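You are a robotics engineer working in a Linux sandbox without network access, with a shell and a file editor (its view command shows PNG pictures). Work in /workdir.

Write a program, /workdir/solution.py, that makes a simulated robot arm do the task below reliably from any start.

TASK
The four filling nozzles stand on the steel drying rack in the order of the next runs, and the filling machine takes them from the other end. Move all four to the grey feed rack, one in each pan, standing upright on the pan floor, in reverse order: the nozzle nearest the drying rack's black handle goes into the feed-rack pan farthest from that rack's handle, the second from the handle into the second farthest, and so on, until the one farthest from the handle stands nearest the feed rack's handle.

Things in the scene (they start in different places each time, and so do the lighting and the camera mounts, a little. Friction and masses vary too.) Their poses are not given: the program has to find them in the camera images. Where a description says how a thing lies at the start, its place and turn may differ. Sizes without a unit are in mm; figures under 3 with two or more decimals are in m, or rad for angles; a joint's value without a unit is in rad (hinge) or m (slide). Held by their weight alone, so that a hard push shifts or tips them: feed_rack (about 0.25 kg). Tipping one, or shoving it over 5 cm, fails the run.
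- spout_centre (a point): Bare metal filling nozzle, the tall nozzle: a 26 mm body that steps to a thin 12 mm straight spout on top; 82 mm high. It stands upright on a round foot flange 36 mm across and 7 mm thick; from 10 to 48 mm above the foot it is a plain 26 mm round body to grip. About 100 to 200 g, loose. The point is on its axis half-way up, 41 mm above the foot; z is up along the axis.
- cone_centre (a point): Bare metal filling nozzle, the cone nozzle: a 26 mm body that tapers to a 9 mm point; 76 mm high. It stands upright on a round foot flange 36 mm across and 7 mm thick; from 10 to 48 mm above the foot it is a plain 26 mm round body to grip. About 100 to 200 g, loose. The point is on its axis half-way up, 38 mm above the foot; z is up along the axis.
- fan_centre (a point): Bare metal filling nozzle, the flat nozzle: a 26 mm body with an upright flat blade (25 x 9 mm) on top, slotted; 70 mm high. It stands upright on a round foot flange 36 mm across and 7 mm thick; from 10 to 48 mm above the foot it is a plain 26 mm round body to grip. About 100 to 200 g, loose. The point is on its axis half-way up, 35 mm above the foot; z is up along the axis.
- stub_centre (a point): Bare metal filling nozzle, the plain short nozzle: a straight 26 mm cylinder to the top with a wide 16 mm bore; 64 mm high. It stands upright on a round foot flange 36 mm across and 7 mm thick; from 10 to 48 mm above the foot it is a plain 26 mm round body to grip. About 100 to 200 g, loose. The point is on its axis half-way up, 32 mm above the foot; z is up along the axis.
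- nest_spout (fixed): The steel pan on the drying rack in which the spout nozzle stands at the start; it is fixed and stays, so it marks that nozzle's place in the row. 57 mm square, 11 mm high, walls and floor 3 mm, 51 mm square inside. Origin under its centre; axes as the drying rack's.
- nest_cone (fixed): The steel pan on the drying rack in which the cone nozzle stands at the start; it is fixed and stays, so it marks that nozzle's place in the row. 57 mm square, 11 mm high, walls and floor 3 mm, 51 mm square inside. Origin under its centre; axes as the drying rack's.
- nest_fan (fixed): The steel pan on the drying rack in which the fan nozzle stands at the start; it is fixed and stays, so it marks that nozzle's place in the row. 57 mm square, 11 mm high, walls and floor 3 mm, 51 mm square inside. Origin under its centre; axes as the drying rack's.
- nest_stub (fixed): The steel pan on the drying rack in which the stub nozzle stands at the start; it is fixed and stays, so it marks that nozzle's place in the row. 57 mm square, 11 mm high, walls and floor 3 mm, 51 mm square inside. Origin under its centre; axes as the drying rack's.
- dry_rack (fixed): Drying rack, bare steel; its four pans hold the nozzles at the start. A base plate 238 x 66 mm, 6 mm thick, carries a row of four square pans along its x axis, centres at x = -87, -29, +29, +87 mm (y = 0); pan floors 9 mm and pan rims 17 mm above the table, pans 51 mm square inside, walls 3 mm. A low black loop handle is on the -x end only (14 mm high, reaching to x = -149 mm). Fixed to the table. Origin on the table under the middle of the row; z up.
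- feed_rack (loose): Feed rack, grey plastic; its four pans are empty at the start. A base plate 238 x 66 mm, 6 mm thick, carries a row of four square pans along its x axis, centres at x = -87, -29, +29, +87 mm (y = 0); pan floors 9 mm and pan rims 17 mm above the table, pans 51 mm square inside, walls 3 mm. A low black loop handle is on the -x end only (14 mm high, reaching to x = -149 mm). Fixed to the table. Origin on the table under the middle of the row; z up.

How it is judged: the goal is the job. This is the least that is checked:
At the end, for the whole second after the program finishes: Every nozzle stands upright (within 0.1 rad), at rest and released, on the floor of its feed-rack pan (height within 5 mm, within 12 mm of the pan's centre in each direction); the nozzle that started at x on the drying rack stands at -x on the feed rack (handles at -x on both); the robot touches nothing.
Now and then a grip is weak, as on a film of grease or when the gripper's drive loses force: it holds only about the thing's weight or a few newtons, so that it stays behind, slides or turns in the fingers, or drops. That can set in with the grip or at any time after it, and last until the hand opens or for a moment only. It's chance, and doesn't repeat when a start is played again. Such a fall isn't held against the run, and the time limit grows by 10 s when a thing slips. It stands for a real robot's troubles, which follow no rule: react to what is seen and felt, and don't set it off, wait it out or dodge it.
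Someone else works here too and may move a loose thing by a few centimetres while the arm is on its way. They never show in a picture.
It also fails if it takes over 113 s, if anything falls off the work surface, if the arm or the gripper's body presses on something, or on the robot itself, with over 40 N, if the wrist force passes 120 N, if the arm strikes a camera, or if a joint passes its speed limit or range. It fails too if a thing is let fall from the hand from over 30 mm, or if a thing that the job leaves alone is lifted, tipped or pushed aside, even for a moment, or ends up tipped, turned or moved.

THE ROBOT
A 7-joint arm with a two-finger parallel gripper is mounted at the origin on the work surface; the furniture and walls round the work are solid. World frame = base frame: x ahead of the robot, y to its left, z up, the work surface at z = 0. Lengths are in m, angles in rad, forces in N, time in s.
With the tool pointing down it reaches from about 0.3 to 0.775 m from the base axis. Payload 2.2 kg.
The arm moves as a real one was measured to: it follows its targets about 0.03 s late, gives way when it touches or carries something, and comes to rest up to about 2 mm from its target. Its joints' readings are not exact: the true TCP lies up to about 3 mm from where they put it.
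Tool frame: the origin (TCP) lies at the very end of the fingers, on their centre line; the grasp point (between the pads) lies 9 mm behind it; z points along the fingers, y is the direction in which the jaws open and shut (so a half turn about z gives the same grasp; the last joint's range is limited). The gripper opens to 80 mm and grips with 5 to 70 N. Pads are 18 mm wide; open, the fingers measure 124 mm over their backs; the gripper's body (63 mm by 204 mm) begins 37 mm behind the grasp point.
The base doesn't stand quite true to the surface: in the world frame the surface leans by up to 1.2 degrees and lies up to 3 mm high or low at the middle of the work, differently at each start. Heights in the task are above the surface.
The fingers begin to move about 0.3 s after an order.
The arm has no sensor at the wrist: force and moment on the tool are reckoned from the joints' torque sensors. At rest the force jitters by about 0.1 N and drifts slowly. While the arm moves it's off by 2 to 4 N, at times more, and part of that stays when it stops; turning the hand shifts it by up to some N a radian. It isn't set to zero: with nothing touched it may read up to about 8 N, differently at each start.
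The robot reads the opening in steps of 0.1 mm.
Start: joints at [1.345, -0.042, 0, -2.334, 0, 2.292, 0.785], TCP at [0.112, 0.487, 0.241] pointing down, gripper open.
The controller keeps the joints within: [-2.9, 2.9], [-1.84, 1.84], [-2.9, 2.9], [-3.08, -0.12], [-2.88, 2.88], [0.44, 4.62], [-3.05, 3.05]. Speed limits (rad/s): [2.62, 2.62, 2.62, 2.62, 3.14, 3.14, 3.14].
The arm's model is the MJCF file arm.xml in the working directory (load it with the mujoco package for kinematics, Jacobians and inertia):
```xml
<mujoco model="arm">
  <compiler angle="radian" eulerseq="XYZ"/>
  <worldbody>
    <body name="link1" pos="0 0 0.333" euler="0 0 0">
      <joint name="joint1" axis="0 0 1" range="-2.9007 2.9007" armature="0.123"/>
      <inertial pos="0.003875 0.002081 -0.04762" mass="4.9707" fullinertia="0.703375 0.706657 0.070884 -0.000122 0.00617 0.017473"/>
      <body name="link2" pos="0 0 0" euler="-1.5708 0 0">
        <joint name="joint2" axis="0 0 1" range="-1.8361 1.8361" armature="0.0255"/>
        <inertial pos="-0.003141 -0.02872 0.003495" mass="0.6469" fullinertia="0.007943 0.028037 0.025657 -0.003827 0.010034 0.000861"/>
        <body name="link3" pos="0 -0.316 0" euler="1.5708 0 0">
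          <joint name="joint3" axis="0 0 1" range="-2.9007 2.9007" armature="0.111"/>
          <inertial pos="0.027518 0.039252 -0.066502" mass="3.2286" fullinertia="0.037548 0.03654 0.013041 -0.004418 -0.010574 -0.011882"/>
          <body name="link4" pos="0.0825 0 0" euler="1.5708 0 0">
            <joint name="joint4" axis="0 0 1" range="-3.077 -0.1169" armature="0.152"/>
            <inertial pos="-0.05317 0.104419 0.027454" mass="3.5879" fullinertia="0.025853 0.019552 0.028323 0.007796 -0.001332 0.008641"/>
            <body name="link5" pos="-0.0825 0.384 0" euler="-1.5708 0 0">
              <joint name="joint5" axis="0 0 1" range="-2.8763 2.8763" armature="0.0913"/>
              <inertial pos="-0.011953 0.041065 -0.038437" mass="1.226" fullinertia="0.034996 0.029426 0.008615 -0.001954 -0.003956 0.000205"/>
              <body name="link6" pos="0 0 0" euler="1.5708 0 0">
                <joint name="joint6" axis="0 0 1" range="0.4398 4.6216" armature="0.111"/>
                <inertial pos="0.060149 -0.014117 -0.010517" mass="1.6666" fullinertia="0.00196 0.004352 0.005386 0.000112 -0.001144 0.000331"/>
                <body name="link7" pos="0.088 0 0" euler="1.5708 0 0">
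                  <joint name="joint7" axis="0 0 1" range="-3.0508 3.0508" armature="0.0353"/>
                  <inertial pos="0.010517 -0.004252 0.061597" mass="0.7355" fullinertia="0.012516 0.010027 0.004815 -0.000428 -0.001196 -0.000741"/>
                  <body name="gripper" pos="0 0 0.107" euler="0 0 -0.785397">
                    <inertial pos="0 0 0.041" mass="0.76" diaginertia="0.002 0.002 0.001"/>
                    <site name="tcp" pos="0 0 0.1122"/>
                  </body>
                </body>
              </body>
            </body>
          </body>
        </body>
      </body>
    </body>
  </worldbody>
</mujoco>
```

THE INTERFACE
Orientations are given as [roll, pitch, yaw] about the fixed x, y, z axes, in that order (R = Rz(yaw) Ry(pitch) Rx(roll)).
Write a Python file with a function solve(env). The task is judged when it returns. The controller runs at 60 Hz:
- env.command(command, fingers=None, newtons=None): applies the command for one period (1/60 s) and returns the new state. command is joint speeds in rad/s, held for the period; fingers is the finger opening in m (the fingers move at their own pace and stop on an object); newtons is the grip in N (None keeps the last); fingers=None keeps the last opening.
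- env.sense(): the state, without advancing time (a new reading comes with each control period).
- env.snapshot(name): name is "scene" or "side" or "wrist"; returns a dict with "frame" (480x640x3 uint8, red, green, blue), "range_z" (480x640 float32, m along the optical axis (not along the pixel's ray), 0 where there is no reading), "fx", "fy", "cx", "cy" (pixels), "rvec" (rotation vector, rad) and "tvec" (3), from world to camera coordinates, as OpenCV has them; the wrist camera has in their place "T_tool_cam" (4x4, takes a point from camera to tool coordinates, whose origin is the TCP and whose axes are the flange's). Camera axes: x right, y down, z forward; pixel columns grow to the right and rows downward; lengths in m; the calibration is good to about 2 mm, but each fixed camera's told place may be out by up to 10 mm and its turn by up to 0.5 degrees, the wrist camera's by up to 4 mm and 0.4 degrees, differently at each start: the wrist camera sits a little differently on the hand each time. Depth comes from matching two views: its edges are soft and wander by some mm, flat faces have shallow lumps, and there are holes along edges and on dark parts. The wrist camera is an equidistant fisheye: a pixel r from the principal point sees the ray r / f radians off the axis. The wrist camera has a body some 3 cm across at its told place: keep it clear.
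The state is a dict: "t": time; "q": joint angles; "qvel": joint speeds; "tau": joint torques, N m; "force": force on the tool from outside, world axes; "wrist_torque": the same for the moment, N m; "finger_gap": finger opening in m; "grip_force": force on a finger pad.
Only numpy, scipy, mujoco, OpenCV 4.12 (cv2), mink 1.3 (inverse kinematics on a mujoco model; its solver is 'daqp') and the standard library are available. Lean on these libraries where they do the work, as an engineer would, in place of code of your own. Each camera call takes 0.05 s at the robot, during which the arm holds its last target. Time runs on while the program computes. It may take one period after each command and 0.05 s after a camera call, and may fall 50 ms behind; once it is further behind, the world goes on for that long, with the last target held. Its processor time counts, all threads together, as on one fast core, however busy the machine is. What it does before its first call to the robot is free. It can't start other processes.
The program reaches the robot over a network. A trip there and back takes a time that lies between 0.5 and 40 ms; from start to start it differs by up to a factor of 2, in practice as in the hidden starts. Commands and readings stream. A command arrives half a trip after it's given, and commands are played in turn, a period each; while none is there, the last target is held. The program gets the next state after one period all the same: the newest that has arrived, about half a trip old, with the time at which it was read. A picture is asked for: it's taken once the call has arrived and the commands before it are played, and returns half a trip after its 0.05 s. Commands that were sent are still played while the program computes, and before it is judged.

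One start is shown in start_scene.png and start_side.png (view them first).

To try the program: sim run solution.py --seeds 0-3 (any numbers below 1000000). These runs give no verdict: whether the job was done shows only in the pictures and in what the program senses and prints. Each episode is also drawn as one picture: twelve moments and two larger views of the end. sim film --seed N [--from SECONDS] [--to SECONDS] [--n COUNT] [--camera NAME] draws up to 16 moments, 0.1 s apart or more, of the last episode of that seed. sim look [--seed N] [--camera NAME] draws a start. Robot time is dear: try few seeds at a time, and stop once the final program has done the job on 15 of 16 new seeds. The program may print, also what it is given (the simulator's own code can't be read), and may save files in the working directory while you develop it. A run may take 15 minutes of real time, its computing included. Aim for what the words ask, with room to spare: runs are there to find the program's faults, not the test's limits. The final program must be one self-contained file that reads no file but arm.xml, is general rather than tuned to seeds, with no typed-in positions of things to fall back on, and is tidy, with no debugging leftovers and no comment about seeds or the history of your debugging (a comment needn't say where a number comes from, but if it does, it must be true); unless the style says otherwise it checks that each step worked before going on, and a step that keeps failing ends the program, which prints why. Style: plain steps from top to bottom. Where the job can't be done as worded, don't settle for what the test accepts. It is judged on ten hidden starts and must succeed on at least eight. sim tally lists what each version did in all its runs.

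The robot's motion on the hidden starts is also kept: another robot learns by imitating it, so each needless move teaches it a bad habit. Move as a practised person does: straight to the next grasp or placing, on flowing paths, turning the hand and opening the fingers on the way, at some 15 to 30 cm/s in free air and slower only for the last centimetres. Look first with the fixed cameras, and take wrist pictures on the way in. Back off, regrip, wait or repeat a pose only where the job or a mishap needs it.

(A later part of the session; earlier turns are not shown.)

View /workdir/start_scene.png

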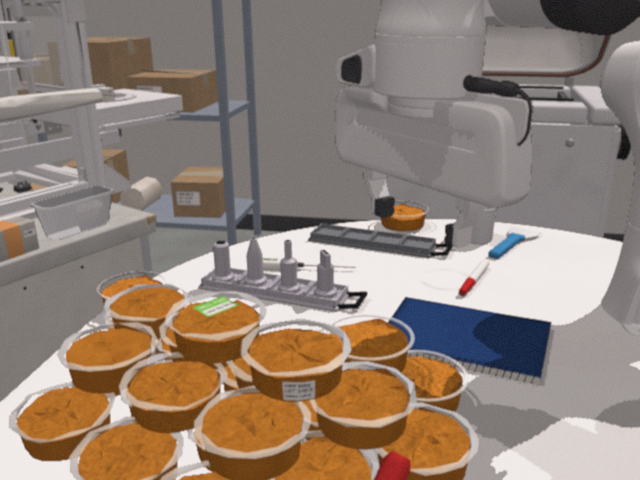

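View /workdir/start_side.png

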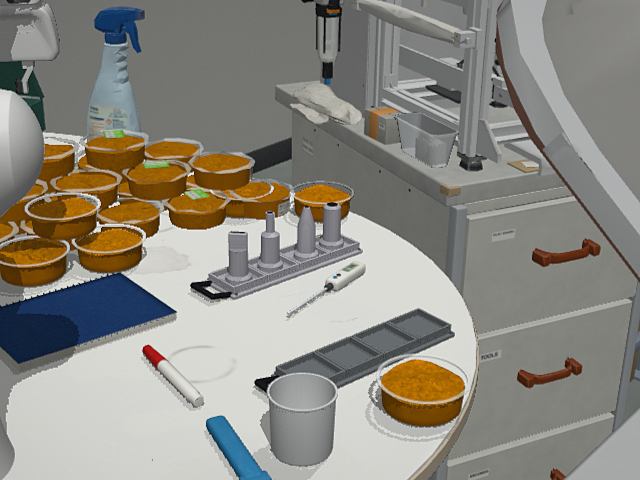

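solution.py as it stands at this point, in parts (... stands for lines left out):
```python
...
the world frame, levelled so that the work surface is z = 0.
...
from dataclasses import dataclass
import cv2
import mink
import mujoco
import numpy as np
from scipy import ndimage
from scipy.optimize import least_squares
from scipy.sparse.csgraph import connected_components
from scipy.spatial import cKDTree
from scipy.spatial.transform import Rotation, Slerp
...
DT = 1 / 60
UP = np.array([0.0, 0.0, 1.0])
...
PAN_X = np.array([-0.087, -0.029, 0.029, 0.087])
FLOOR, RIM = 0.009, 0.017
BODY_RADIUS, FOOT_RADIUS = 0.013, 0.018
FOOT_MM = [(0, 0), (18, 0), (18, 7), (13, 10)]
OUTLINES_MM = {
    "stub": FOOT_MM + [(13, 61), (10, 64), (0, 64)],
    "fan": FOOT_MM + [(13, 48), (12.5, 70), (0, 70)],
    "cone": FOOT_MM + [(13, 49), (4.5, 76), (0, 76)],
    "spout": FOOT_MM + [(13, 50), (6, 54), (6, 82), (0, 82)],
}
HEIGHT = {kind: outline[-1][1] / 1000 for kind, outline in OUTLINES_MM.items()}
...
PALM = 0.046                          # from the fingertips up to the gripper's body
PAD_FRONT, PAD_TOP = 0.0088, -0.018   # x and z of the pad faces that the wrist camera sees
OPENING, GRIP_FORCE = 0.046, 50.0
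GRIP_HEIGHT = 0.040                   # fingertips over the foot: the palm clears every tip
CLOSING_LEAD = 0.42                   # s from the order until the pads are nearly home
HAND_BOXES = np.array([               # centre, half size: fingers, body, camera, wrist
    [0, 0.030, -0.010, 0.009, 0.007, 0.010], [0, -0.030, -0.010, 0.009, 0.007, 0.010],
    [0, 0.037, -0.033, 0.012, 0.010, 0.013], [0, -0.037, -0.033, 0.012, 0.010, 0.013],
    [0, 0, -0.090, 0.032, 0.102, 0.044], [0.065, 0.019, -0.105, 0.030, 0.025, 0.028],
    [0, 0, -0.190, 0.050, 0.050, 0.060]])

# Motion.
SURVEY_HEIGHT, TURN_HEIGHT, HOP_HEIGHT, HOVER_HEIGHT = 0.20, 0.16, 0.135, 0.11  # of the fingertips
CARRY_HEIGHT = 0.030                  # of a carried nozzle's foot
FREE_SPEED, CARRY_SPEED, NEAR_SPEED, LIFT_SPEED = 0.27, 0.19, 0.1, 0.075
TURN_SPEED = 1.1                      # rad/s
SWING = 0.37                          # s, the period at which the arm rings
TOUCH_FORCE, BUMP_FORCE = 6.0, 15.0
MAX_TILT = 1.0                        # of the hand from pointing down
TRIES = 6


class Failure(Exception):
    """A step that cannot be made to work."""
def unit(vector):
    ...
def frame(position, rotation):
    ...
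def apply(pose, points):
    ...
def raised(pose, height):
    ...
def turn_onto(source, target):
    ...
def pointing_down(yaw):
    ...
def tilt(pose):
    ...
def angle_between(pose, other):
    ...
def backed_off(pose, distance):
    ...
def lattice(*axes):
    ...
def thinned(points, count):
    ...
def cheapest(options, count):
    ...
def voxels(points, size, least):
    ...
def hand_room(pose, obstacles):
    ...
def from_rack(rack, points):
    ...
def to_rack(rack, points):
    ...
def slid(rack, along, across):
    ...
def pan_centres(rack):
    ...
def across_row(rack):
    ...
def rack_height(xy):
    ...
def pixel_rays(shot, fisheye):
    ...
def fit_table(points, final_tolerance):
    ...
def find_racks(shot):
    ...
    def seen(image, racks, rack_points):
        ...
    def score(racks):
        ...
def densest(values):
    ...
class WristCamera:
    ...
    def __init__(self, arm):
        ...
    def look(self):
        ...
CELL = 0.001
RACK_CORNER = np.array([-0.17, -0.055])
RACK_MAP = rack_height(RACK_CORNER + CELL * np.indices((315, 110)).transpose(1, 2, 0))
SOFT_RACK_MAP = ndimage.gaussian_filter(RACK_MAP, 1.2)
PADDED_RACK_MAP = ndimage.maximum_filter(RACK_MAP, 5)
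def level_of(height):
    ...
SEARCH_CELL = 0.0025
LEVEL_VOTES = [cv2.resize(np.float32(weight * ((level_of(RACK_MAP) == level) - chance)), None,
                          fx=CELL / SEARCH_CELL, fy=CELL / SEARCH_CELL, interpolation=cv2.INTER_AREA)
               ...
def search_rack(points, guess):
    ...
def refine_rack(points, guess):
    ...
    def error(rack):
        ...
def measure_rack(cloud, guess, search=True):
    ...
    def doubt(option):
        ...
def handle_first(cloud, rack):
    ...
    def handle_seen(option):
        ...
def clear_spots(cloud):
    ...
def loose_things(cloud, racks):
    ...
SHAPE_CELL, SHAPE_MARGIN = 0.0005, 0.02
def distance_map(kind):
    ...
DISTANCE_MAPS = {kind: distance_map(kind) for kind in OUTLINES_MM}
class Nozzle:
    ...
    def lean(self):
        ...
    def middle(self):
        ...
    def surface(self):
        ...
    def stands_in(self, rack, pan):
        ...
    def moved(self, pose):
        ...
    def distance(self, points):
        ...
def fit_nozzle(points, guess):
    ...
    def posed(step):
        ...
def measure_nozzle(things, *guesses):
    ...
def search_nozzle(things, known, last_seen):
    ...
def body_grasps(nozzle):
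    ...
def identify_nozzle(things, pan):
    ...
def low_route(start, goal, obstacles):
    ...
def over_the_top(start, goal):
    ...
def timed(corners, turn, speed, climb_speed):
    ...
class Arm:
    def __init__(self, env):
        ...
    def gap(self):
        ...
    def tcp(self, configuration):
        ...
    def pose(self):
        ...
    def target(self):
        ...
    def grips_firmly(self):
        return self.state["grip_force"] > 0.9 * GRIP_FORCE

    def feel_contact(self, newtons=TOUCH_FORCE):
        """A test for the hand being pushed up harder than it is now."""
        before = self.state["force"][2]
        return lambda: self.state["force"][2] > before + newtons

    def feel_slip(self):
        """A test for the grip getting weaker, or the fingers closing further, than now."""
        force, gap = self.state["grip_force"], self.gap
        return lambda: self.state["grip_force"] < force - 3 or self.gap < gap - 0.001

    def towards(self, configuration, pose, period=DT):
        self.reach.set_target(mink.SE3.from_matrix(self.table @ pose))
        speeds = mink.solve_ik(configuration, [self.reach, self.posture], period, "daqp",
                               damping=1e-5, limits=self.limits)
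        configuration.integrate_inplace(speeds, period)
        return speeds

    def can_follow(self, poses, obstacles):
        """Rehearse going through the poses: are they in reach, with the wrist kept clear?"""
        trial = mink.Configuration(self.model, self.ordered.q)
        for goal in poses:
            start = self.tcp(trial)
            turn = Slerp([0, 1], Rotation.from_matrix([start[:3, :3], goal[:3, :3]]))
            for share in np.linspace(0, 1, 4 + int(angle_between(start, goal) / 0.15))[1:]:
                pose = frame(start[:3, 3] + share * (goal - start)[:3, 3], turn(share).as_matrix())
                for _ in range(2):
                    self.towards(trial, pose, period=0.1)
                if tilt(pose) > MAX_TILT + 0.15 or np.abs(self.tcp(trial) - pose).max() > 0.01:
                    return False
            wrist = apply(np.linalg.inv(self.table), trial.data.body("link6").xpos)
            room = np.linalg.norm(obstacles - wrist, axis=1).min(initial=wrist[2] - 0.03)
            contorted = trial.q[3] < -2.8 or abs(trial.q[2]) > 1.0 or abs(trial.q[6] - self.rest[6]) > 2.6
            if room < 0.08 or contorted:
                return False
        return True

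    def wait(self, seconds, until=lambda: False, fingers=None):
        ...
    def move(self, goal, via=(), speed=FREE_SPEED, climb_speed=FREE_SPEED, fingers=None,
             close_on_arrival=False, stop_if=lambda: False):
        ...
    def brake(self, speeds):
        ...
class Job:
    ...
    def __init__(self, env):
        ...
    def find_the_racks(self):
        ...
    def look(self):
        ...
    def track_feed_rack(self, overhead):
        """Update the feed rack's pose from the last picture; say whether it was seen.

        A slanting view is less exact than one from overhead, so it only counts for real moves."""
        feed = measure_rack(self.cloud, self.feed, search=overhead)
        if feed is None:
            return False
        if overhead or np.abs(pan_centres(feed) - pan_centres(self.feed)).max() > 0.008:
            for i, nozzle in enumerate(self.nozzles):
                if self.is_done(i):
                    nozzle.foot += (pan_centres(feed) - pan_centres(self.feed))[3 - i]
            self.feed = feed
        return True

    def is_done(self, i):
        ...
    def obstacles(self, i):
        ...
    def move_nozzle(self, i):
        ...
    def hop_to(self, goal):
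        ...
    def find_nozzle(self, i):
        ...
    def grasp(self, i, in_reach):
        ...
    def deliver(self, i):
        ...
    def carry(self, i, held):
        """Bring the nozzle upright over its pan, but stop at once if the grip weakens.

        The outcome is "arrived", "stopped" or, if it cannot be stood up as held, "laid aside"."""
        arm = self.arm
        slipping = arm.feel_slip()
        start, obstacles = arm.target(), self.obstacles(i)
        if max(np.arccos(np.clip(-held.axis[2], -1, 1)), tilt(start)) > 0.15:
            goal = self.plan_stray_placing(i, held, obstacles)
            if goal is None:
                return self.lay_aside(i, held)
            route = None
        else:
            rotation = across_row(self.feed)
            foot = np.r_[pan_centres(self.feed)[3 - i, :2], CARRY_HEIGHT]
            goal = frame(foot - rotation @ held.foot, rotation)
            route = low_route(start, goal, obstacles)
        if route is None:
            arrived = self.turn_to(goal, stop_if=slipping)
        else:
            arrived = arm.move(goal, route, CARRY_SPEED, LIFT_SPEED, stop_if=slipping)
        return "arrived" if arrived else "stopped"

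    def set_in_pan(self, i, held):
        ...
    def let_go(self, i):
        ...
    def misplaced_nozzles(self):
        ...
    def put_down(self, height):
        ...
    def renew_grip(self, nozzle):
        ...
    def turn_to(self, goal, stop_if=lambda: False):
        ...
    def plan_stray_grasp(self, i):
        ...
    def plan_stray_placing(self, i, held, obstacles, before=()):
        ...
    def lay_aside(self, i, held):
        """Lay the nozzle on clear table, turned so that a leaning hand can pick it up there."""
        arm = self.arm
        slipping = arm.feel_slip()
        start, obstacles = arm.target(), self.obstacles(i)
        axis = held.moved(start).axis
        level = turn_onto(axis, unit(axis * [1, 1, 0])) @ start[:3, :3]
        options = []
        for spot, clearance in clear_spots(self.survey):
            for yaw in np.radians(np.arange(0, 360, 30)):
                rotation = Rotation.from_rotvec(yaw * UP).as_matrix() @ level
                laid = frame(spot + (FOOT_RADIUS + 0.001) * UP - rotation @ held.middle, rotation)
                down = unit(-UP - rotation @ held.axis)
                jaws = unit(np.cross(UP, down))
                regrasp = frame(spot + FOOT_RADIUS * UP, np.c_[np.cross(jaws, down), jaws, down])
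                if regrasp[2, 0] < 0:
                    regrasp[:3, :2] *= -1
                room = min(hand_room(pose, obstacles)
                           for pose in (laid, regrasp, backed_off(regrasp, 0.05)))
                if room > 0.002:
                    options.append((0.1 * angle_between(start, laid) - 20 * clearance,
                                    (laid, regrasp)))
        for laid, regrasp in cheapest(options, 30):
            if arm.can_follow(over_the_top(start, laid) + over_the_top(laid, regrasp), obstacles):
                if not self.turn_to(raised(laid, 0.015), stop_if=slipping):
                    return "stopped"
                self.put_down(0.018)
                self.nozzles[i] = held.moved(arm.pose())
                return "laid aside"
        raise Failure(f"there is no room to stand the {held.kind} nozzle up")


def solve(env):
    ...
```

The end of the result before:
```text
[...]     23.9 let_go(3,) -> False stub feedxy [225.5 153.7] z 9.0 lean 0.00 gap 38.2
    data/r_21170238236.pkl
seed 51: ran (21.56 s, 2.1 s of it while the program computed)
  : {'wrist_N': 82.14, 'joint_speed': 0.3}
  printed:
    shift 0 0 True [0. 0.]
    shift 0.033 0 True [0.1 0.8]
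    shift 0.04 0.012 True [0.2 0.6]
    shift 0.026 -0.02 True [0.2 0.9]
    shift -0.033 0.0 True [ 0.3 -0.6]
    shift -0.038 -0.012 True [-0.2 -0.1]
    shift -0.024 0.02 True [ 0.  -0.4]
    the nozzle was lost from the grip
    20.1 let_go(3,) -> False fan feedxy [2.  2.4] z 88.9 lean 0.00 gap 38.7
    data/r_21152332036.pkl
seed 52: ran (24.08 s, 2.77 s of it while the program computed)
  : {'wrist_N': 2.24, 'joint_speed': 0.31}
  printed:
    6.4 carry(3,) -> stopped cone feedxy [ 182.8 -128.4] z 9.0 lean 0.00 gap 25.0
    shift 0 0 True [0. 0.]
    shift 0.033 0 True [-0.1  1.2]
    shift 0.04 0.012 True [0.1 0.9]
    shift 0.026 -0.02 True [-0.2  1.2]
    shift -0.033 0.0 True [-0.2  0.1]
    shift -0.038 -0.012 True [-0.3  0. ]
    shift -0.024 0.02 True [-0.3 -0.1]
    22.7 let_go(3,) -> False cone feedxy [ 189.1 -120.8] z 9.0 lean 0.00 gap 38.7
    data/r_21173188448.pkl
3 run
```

```bash
cd /workdir; python - <<'E'
s=open('solution.py').read()
def rep(a,b):
    global s
    assert s.count(a)==1,(a,s.count(a)); s=s.replace(a,b)
i=s.index('    def feel_slip');j=s.index('    def towards')
s=s[:i]+'''    def feel_trouble(self):
        """A test for a weakening grip, fingers that close further, or a bump, from now on."""
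        before = self.state
        return lambda: (self.state["grip_force"] < before["grip_force"] - 3
                        or self.gap < before["finger_gap"] - 0.001
                        or np.linalg.norm(self.state["force"] - before["force"]) > BUMP_FORCE)

'''+s[j:]
s=s.replace('slipping = arm.feel_slip()','trouble = arm.feel_trouble()').replace('stop_if=slipping','stop_if=trouble')
rep("= 6.0, 15.0","= 6.0, 18.0")
rep('but stop at once if the grip weakens.','but stop at once if trouble is felt.')
rep('''            contorted = trial.q[3] < -2.8 or abs(trial.q[2]) > 1.0 or abs(trial.q[6] - self.rest[6]) > 2.6
''','''            q = trial.q
            contorted = abs(q[2]) > 1.0 or q[3] < -2.8 or abs(q[6] - self.rest[6]) > 2.6
''')
rep('''            for i, nozzle in enumerate(self.nozzles):
                if self.is_done(i):
                    nozzle.foot += (pan_centres(feed) - pan_centres(self.feed))[3 - i]
''','''            moves = pan_centres(feed) - pan_centres(self.feed)
            for i, nozzle in enumerate(self.nozzles):
                if self.is_done(i):
                    nozzle.foot = nozzle.foot + moves[3 - i]
''')
open('solution.py','w').write(s)
E
awk 'length>100{print FILENAME": "FNR}' solution.py; wc -l solution.py; sed -n '1,62p;/^class Arm/,$p' solution.py
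```

```text
solution.py: 328
1100 solution.py
"""Move four filling nozzles from the drying rack to the feed rack, in reverse order.

The side camera finds the racks roughly; the wrist camera's depth then measures the table,
the racks and each nozzle on the way in. Lengths are in m. Poses are in the table frame:
the world frame, levelled so that the work surface is z = 0.
"""
from dataclasses import dataclass

import cv2
import mink
import mujoco
import numpy as np
from scipy import ndimage
from scipy.optimize import least_squares
from scipy.sparse.csgraph import connected_components
from scipy.spatial import cKDTree
from scipy.spatial.transform import Rotation, Slerp

cv2.setNumThreads(1)
DT = 1 / 60
UP = np.array([0.0, 0.0, 1.0])

# Racks and nozzles. An outline is (radius, height) from the foot to the tip.
PAN_X = np.array([-0.087, -0.029, 0.029, 0.087])
FLOOR, RIM = 0.009, 0.017
BODY_RADIUS, FOOT_RADIUS = 0.013, 0.018
FOOT_MM = [(0, 0), (18, 0), (18, 7), (13, 10)]
OUTLINES_MM = {
    "stub": FOOT_MM + [(13, 61), (10, 64), (0, 64)],
    "fan": FOOT_MM + [(13, 48), (12.5, 70), (0, 70)],
    "cone": FOOT_MM + [(13, 49), (4.5, 76), (0, 76)],
    "spout": FOOT_MM + [(13, 50), (6, 54), (6, 82), (0, 82)],
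}
HEIGHT = {kind: outline[-1][1] / 1000 for kind, outline in OUTLINES_MM.items()}

# The hand, in the tool frame.
PALM = 0.046                          # from the fingertips up to the gripper's body
PAD_FRONT, PAD_TOP = 0.0088, -0.018   # x and z of the pad faces that the wrist camera sees
OPENING, GRIP_FORCE = 0.046, 50.0
GRIP_HEIGHT = 0.040                   # fingertips over the foot: the palm clears every tip
CLOSING_LEAD = 0.42                   # s from the order until the pads are nearly home
HAND_BOXES = np.array([               # centre, half size: fingers, body, camera, wrist
    [0, 0.030, -0.010, 0.009, 0.007, 0.010], [0, -0.030, -0.010, 0.009, 0.007, 0.010],
    [0, 0.037, -0.033, 0.012, 0.010, 0.013], [0, -0.037, -0.033, 0.012, 0.010, 0.013],
    [0, 0, -0.090, 0.032, 0.102, 0.044], [0.065, 0.019, -0.105, 0.030, 0.025, 0.028],
    [0, 0, -0.190, 0.050, 0.050, 0.060]])

# Motion.
SURVEY_HEIGHT, TURN_HEIGHT, HOP_HEIGHT, HOVER_HEIGHT = 0.20, 0.16, 0.135, 0.11  # of the fingertips
CARRY_HEIGHT = 0.030                  # of a carried nozzle's foot
FREE_SPEED, CARRY_SPEED, NEAR_SPEED, LIFT_SPEED = 0.27, 0.19, 0.1, 0.075
TURN_SPEED = 1.1                      # rad/s
SWING = 0.37                          # s, the period at which the arm rings
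TOUCH_FORCE, BUMP_FORCE = 6.0, 18.0
MAX_TILT = 1.0                        # of the hand from pointing down
TRIES = 6


class Failure(Exception):
    """A step that cannot be made to work."""


class Arm:
    def __init__(self, env):
        self.model = mujoco.MjModel.from_xml_path("arm.xml")
        self.measured = mink.Configuration(self.model)
        self.ordered = mink.Configuration(self.model)
        self.reach = mink.FrameTask("tcp", "site", position_cost=1.0, orientation_cost=0.3)
        self.posture = mink.PostureTask(self.model, cost=1e-3)
        speeds = {f"joint{i}": 1.8 for i in range(1, 8)}
        self.limits = [mink.ConfigurationLimit(self.model, min_distance_from_limits=0.03),
                       mink.VelocityLimit(self.model, speeds)]
        self.table = np.eye(4)        # the table frame in the world
        self.env = env
        self.state = env.sense()
        self.rest = self.state["q"].copy()
        self.ordered.update(self.rest)
        self.posture.set_target(self.rest)

    @property
    def gap(self):
        return self.state["finger_gap"]

    def tcp(self, configuration):
        pose = configuration.get_transform_frame_to_world("tcp", "site").as_matrix()
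        return np.linalg.inv(self.table) @ pose

    def pose(self):
        """Where the tool is."""
        self.measured.update(self.state["q"])
        return self.tcp(self.measured)

    def target(self):
        """Where the tool was last told to be."""
        return self.tcp(self.ordered)

    def grips_firmly(self):
        return self.state["grip_force"] > 0.9 * GRIP_FORCE

    def feel_contact(self, newtons=TOUCH_FORCE):
        """A test for the hand being pushed up harder than it is now."""
        before = self.state["force"][2]
        return lambda: self.state["force"][2] > before + newtons

    def feel_trouble(self):
        """A test for a weakening grip, fingers that close further, or a bump, from now on."""
        before = self.state
        return lambda: (self.state["grip_force"] < before["grip_force"] - 3
                        or self.gap < before["finger_gap"] - 0.001
                        or np.linalg.norm(self.state["force"] - before["force"]) > BUMP_FORCE)

    def towards(self, configuration, pose, period=DT):
        self.reach.set_target(mink.SE3.from_matrix(self.table @ pose))
        speeds = mink.solve_ik(configuration, [self.reach, self.posture], period, "daqp",
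                               damping=1e-5, limits=self.limits)
        configuration.integrate_inplace(speeds, period)
        return speeds

    def can_follow(self, poses, obstacles):
        """Rehearse going through the poses: are they in reach, with the wrist kept clear?"""
        trial = mink.Configuration(self.model, self.ordered.q)
        for goal in poses:
            start = self.tcp(trial)
            turn = Slerp([0, 1], Rotation.from_matrix([start[:3, :3], goal[:3, :3]]))
            for share in np.linspace(0, 1, 4 + int(angle_between(start, goal) / 0.15))[1:]:
                pose = frame(start[:3, 3] + share * (goal - start)[:3, 3], turn(share).as_matrix())
                for _ in range(2):
                    self.towards(trial, pose, period=0.1)
                if tilt(pose) > MAX_TILT + 0.15 or np.abs(self.tcp(trial) - pose).max() > 0.01:
                    return False
            wrist = apply(np.linalg.inv(self.table), trial.data.body("link6").xpos)
            room = np.linalg.norm(obstacles - wrist, axis=1).min(initial=wrist[2] - 0.03)
            q = trial.q
            contorted = abs(q[2]) > 1.0 or q[3] < -2.8 or abs(q[6] - self.rest[6]) > 2.6
            if room < 0.08 or contorted:
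                return False
        return True

    def wait(self, seconds, until=lambda: False, fingers=None):
        """Hold still until the condition is met; say whether it was."""
        for _ in range(round(seconds / DT)):
            self.state = self.env.command(np.zeros(7), fingers, GRIP_FORCE)
            if until():
                return True
        return False

    def move(self, goal, via=(), speed=FREE_SPEED, climb_speed=FREE_SPEED, fingers=None,
             close_on_arrival=False, stop_if=lambda: False):
        """Flow past the via points to the goal pose; False if it was stopped on the way."""
        start = self.target()
        ends = Rotation.from_matrix([start[:3, :3], goal[:3, :3]])
        corners = np.array([start[:3, 3], *via, goal[:3, 3]])
        points, done = timed(corners, angle_between(start, goal), speed, climb_speed)
        rotations = Slerp([0, 1], ends)(done.clip(0, 1)).as_matrix()
        for i, (point, rotation) in enumerate(zip(points, rotations)):
            if close_on_arrival and (len(points) - i) * DT < CLOSING_LEAD:
                fingers = 0.0
            speeds = self.towards(self.ordered, frame(point, rotation))
            self.state = self.env.command(speeds, fingers, GRIP_FORCE)
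            if stop_if():
                self.brake(speeds)
                return False
        return True

    def brake(self, speeds):
        for share in np.linspace(1, 0, 2 + int(np.abs(speeds).max() / 0.12))[1:]:
            self.ordered.integrate_inplace(share * speeds, DT)
            self.state = self.env.command(share * speeds)


# ---------------------------------------------------------------- the job

class Job:
    """What is known of the scene, and the steps of the work in the order they are done.

    Nozzle i starts in pan i of the drying rack and belongs in pan 3 - i of the feed rack."""

    def __init__(self, env):
        self.arm = Arm(env)
        self.camera = WristCamera(self.arm)
        self.dry = self.feed = None
        self.nozzles = []
        self.cloud = self.survey = self.clutter = np.empty((0, 3))

    # -- seeing

    def find_the_racks(self):
        """Spot both racks with a fixed camera, then measure them on the way in."""
        arm = self.arm
        for name in ("side", "scene", "side"):
            guesses = find_racks(arm.env.snapshot(name))
            if guesses is None:
                continue
            rotation = across_row(guesses[0])
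            between = np.r_[np.mean(guesses, axis=0)[:2], SURVEY_HEIGHT]
            arm.move(frame(between - 0.025 * rotation[:, 0], rotation), fingers=OPENING)
            cloud = self.camera.look()
            table = fit_table(cloud, 0.001)
            arm.table, self.cloud = arm.table @ table, apply(np.linalg.inv(table), cloud)
            racks = [measure_rack(self.cloud, guess) for guess in guesses]
            if all(rack is not None for rack in racks):
                self.dry, self.feed = (handle_first(self.cloud, rack) for rack in racks)
                break
        else:
            raise Failure("the two racks were not found")
        # Until it is seen from close by, each nozzle is taken for the tallest kind.
        self.nozzles = [Nozzle("spout", pan, UP) for pan in pan_centres(self.dry)]
        self.survey = self.cloud
        things = loose_things(self.cloud, (self.dry, self.feed))
        off_rack = (np.abs(to_rack(self.dry, things)) > [0.135, 0.05]).any(1)
        self.clutter = voxels(things[off_rack & (things[:, 2] < 0.14)], 0.006, 4)

    def look(self):
        """Take a wrist picture; return the points that are neither table nor rack."""
        self.cloud = self.camera.look()
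        flat = self.cloud[np.abs(self.cloud[:, 2]) < 0.003, 2]
        if len(flat) > 2000:
            level = np.median(flat)
            self.arm.table[2, 3] += level
            self.cloud[:, 2] -= level
        return loose_things(self.cloud, (self.dry, self.feed))

    def track_feed_rack(self, overhead):
        """Update the feed rack's pose from the last picture; say whether it was seen.

        A slanting view is less exact than one from overhead, so it only counts for real moves."""
        feed = measure_rack(self.cloud, self.feed, search=overhead)
        if feed is None:
            return False
        if overhead or np.abs(pan_centres(feed) - pan_centres(self.feed)).max() > 0.008:
            moves = pan_centres(feed) - pan_centres(self.feed)
            for i, nozzle in enumerate(self.nozzles):
                if self.is_done(i):
                    nozzle.foot = nozzle.foot + moves[3 - i]
            self.feed = feed
        return True

    def is_done(self, i):
        return self.nozzles[i].stands_in(self.feed, 3 - i)

    def obstacles(self, i):
        """Points on the clutter and on every nozzle but nozzle i."""
        others = [nozzle.surface() for j, nozzle in enumerate(self.nozzles) if j != i]
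        return np.concatenate(others + [self.clutter])

    # -- one nozzle, from its place on the drying rack to its pan on the feed rack

    def move_nozzle(self, i):
        in_reach = False
        for _ in range(TRIES):
            if not in_reach and not self.find_nozzle(i):
                continue
            if self.is_done(i):
                return
            if self.grasp(i, in_reach):
                self.deliver(i)
            seen = self.let_go(i)
            if seen and self.is_done(i):
                return
            offset = (self.nozzles[i].middle - self.arm.pose()[:3, 3])[:2]
            in_reach = (seen and self.nozzles[i].lean < 0.1 and np.linalg.norm(offset) < 0.008
                        and self.arm.target()[2, 3] < HOVER_HEIGHT - 0.02)
            print(f"the {self.nozzles[i].kind} nozzle is not in its pan yet; trying again")
        raise Failure(f"nozzle {i + 1} from the handle did not reach its pan in {TRIES} tries")

    def hop_to(self, goal):
        """Go to a pose in free air, in an arch over the nozzles."""
        here, there = self.arm.target()[:3, 3], goal[:3, 3]
        via = []
        if here[2] < HOVER_HEIGHT - 0.005:
            via.append(np.r_[here[:2], HOP_HEIGHT])
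        if there[2] < HOP_HEIGHT and np.linalg.norm((there - here)[:2]) > 0.04:
            via.append(np.r_[there[:2], HOP_HEIGHT - 0.01])
        self.arm.move(goal, via, fingers=OPENING)

    def find_nozzle(self, i):
        """Go over nozzle i and measure it; look more widely if it is not where it was."""
        last_seen = self.nozzles[i]
        rotation = across_row(self.dry)
        self.hop_to(frame(np.r_[last_seen.middle[:2], HOVER_HEIGHT], rotation))
        things = self.look()
        self.track_feed_rack(overhead=False)
        nozzle = None
        if last_seen.stands_in(self.dry, i):
            nozzle = identify_nozzle(things, last_seen.foot)
        nozzle = (nozzle or measure_nozzle(things, last_seen)
                  or search_nozzle(things, self.obstacles(i), last_seen))
        for back in (0.03, 0.11, -0.06):
            if nozzle is None:
                viewpoint = np.r_[last_seen.middle[:2], SURVEY_HEIGHT] - back * rotation[:, 0]
                self.hop_to(frame(viewpoint, rotation))
                nozzle = search_nozzle(self.look(), self.obstacles(i), last_seen)
        self.nozzles[i] = nozzle or last_seen
        return nozzle is not None

    def grasp(self, i, in_reach):
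        """Close the fingers on nozzle i's body; say whether they have it."""
        arm, nozzle = self.arm, self.nozzles[i]
        if in_reach or nozzle.stands_in(self.dry, i):
            floor = nozzle.foot[2] if in_reach else FLOOR
            nozzle = self.nozzles[i] = Nozzle(nozzle.kind, np.r_[nozzle.middle[:2], floor], UP)
            goal = frame(nozzle.foot + GRIP_HEIGHT * UP, arm.target()[:3, :3])
        else:
            goal = self.plan_stray_grasp(i)
            self.turn_to(backed_off(goal, 0.05))
            now = measure_nozzle(self.look(), nozzle)
            if now is None or np.linalg.norm(now.middle - nozzle.middle) > 0.006:
                return False
            goal[:3, 3] += now.middle - nozzle.middle
            self.nozzles[i] = now
        distance = np.linalg.norm((goal - arm.target())[:3, 3])
        if not arm.move(goal, [backed_off(goal, 0.75 * distance)[:3, 3]], speed=CARRY_SPEED,
                        close_on_arrival=True, stop_if=arm.feel_contact(BUMP_FORCE)):
            print("the hand touched something on its way to the nozzle")
            arm.move(backed_off(arm.target(), 0.01), speed=NEAR_SPEED, fingers=OPENING)
            return False
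        arm.wait(1.0, arm.grips_firmly, fingers=0.0)
        arm.wait(0.05)
        return abs(arm.gap - 2 * BODY_RADIUS) < 0.004

    def deliver(self, i):
        """Stand the gripped nozzle in its pan or, if that fails, on whatever is under it."""
        arm = self.arm
        picked_at = arm.target()
        held = self.nozzles[i].moved(np.linalg.inv(arm.pose()))
        outcome = self.carry(i, held)
        if outcome == "stopped" and np.linalg.norm((arm.target() - picked_at)[:2, 3]) < 0.005:
            print("the grip went weak at lift-off")
            self.put_down((arm.target() - picked_at)[2, 3])
            return
        for _ in range(2 * TRIES):
            if outcome == "laid aside":
                return
            things = self.look()
            arrived = outcome == "arrived"
            if arrived and not self.track_feed_rack(overhead=True) and tilt(arm.target()) < 0.3:
                arm.move(raised(arm.target(), 0.01), speed=NEAR_SPEED)
                continue

            # See how the nozzle really sits in the fingers.
            expected = held.moved(arm.pose())
            slides = (0,) if arrived and arm.gap > 0.022 else (0, 0.012, 0.024, -0.012)
            nozzle = measure_nozzle(things, *[
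                Nozzle(held.kind, expected.foot - slide * UP, expected.axis) for slide in slides])
            self.nozzles[i] = nozzle or expected
            if self.is_done(i):
                return
            if nozzle is None or arm.gap < 0.008:
                print("the nozzle was lost from the grip")
                break
            held = nozzle.moved(np.linalg.inv(arm.pose()))
            shifted = np.linalg.norm(nozzle.middle - expected.middle) > 0.006
            if arm.state["grip_force"] < 2 or (shifted and not arm.grips_firmly()):
                print("the nozzle slid in the grip")
                if not self.renew_grip(nozzle):
                    return
                outcome = "stopped"
            elif not arrived or nozzle.lean > 0.3:
                outcome = self.carry(i, held)
            elif self.set_in_pan(i, held):
                return
        self.put_down(self.nozzles[i].surface()[:, 2].min())

    def carry(self, i, held):
        """Bring the nozzle upright over its pan, but stop at once if trouble is felt.

        The outcome is "arrived", "stopped" or, if it cannot be stood up as held, "laid aside"."""
        arm = self.arm
        trouble = arm.feel_trouble()
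        start, obstacles = arm.target(), self.obstacles(i)
        if max(np.arccos(np.clip(-held.axis[2], -1, 1)), tilt(start)) > 0.15:
            goal = self.plan_stray_placing(i, held, obstacles)
            if goal is None:
                return self.lay_aside(i, held)
            route = None
        else:
            rotation = across_row(self.feed)
            foot = np.r_[pan_centres(self.feed)[3 - i, :2], CARRY_HEIGHT]
            goal = frame(foot - rotation @ held.foot, rotation)
            route = low_route(start, goal, obstacles)
        if route is None:
            arrived = self.turn_to(goal, stop_if=trouble)
        else:
            arrived = arm.move(goal, route, CARRY_SPEED, LIFT_SPEED, stop_if=trouble)
        return "arrived" if arrived else "stopped"

    def set_in_pan(self, i, held):
        """Lower the nozzle onto the middle of its pan; say whether it got down to the floor."""
        arm = self.arm
        start = arm.target()
        rotation = start[:3, :3]
        if self.nozzles[i].lean > 0.04:
            rotation = turn_onto(self.nozzles[i].axis, UP) @ rotation
        goal = frame(pan_centres(self.feed)[3 - i] - rotation @ held.foot - 0.002 * UP, rotation)
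        contact, gap = arm.feel_contact(), arm.gap
        arm.move(goal, [np.r_[goal[:2, 3], start[2, 3]]], speed=NEAR_SPEED,
                 stop_if=lambda: contact() or arm.gap < gap - 0.001)
        self.nozzles[i] = held.moved(arm.pose())
        if self.nozzles[i].foot[2] < FLOOR + 0.003:
            return True
        if arm.gap > gap - 0.001:
            arm.move(raised(goal, (start - goal)[2, 3]), speed=NEAR_SPEED)
        return False

    def let_go(self, i):
        """Open the fingers and measure nozzle i as it is left; say whether it was seen."""
        arm = self.arm
        if arm.gap < 0.008:       # shut on top of it, the fingers would drag it over as they open
            arm.move(raised(arm.target(), 0.02), speed=NEAR_SPEED, fingers=OPENING)
        if not arm.wait(1.5, lambda: arm.gap > 0.031, fingers=OPENING):
            raise Failure("the fingers do not open")
        nozzle = measure_nozzle(self.look(), self.nozzles[i])
        self.nozzles[i] = nozzle or self.nozzles[i]
        if tilt(arm.target()) > 0.15:
            clear = backed_off(arm.target(), 0.05)
            arm.move(raised(clear, max(TURN_HEIGHT - clear[2, 3], 0.01)), [clear[:3, 3]],
                     speed=CARRY_SPEED)
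        return nozzle is not None

    def misplaced_nozzles(self):
        """Withdraw over the feed rack; return the nozzles not seen standing in their pans."""
        rotation = across_row(self.feed)
        self.hop_to(frame(np.r_[self.feed[:2], SURVEY_HEIGHT - 0.02], rotation))
        things = self.look()
        self.track_feed_rack(overhead=True)
        seen = [measure_nozzle(things, nozzle) for nozzle in self.nozzles]
        return [i for i, nozzle in enumerate(seen)
                if nozzle is None or not nozzle.stands_in(self.feed, 3 - i)]

    # -- after a mishap

    def put_down(self, height):
        """Lower a nozzle that is still in the fingers until it rests on something."""
        if self.arm.gap > 0.008:
            self.arm.move(raised(self.arm.target(), -height), speed=NEAR_SPEED / 2,
                          stop_if=self.arm.feel_contact())

    def renew_grip(self, nozzle):
        """Grip a nozzle afresh that has slid onto an edge, where open fingers would let it
        topple. Say whether it is firmly held again; one that stands flat is left standing."""
        arm = self.arm
        height = nozzle.surface()[:, 2].min()
        self.put_down(height)
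        if height < 0.003 and nozzle.lean < 0.06:
            return False
        arm.wait(0.12, fingers=arm.gap + 0.006)
        arm.wait(0.3, fingers=0.0)
        return arm.wait(0.5, arm.grips_firmly) and arm.gap > 0.008

    def turn_to(self, goal, stop_if=lambda: False):
        """Rise, cross and turn the hand above everything, then come straight down to the goal."""
        for pose in over_the_top(self.arm.target(), goal):
            if not self.arm.move(pose, stop_if=stop_if):
                return False
        return True

    def plan_stray_grasp(self, i):
        """A clear grasp on a nozzle that stands, leans or lies anywhere; if possible one from
        which it can be stood in its pan, the lean shared between picking up and setting down."""
        arm, nozzle = self.arm, self.nozzles[i]
        start, known = arm.target(), self.obstacles(i)
        seen = self.cloud[(self.cloud[:, 2] > 0.004) & (self.cloud[:, 2] < start[2, 3] - 0.015)]
        seen = voxels(seen[nozzle.distance(seen) > 0.006], 0.004, 3)
        obstacles = np.r_[known, seen]
        direct, indirect = [], []
        for pose, slant in body_grasps(nozzle):
            room = min(hand_room(backed_off(pose, back), obstacles) for back in (0, 0.02, 0.05))
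            if room > 0.001:
                cost = (tilt(pose) ** 2 + abs(pose[2, 1]) + 0.2 * angle_between(start, pose)
                        - 60 * min(room, 0.007))
                indirect.append((cost, pose))
                if slant < MAX_TILT:
                    direct.append((cost + slant ** 2 + 0.5 * slant, pose))
        for options in (direct, indirect):
            for pose in cheapest(options, 16):
                approach = over_the_top(start, backed_off(pose, 0.05)) + [pose]
                held = nozzle.moved(np.linalg.inv(pose))
                if arm.can_follow(approach, obstacles) and (
                        options is indirect
                        or self.plan_stray_placing(i, held, known, approach) is not None):
                    return pose
        raise Failure(f"the {nozzle.kind} nozzle lies where the hand cannot pick it up")

    def plan_stray_placing(self, i, held, obstacles, before=()):
        """The hand's pose over the pan for a nozzle that is held askew, or None."""
        start = before[-1] if before else self.arm.target()
        upright = turn_onto(start[:3, :3] @ held.axis, UP) @ start[:3, :3]
        if tilt(upright) > MAX_TILT:
            return None
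        options = []
        for yaw in np.radians(np.arange(0, 360, 15)):
            rotation = Rotation.from_rotvec(yaw * UP).as_matrix() @ upright
            placed = frame(pan_centres(self.feed)[3 - i] - rotation @ held.foot, rotation)
            room = min(hand_room(pose, obstacles)
                       for pose in (placed, raised(placed, 0.03), backed_off(placed, 0.05)))
            if room > 0.003:
                options.append((angle_between(start, placed) - 200 * min(room, 0.012), placed))
        for placed in cheapest(options, 12):
            goal = raised(placed, CARRY_HEIGHT - FLOOR)
            if self.arm.can_follow([*before, *over_the_top(start, goal), placed], obstacles):
                return goal
        return None

    def lay_aside(self, i, held):
        """Lay the nozzle on clear table, turned so that a leaning hand can pick it up there."""
        arm = self.arm
        trouble = arm.feel_trouble()
        start, obstacles = arm.target(), self.obstacles(i)
        axis = held.moved(start).axis
        level = turn_onto(axis, unit(axis * [1, 1, 0])) @ start[:3, :3]
        options = []
        for spot, clearance in clear_spots(self.survey):
            for yaw in np.radians(np.arange(0, 360, 30)):
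                rotation = Rotation.from_rotvec(yaw * UP).as_matrix() @ level
                laid = frame(spot + (FOOT_RADIUS + 0.001) * UP - rotation @ held.middle, rotation)
                down = unit(-UP - rotation @ held.axis)
                jaws = unit(np.cross(UP, down))
                regrasp = frame(spot + FOOT_RADIUS * UP, np.c_[np.cross(jaws, down), jaws, down])
                if regrasp[2, 0] < 0:
                    regrasp[:3, :2] *= -1
                room = min(hand_room(pose, obstacles)
                           for pose in (laid, regrasp, backed_off(regrasp, 0.05)))
                if room > 0.002:
                    options.append((0.1 * angle_between(start, laid) - 20 * clearance,
                                    (laid, regrasp)))
        for laid, regrasp in cheapest(options, 30):
            if arm.can_follow(over_the_top(start, laid) + over_the_top(laid, regrasp), obstacles):
                if not self.turn_to(raised(laid, 0.015), stop_if=trouble):
                    return "stopped"
                self.put_down(0.018)
                self.nozzles[i] = held.moved(arm.pose())
                return "laid aside"
        raise Failure(f"there is no room to stand the {held.kind} nozzle up")


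def solve(env):
    try:
        job = Job(env)
        job.find_the_racks()
        # Far nozzle first: the wrist camera then looks over empty pans on both racks.
        to_move = sorted(range(4), key=lambda i: -np.linalg.norm(job.nozzles[i].foot[:2]))
        for _ in range(3):
            for i in to_move:
                job.move_nozzle(i)
            to_move = job.misplaced_nozzles()
            if not to_move:
                print("done: all four nozzles stand in the feed rack, in reverse order")
                return
        raise Failure("not every nozzle is seen standing in its pan")
    except Failure as failure:
        print(f"stopped: {failure}")
```

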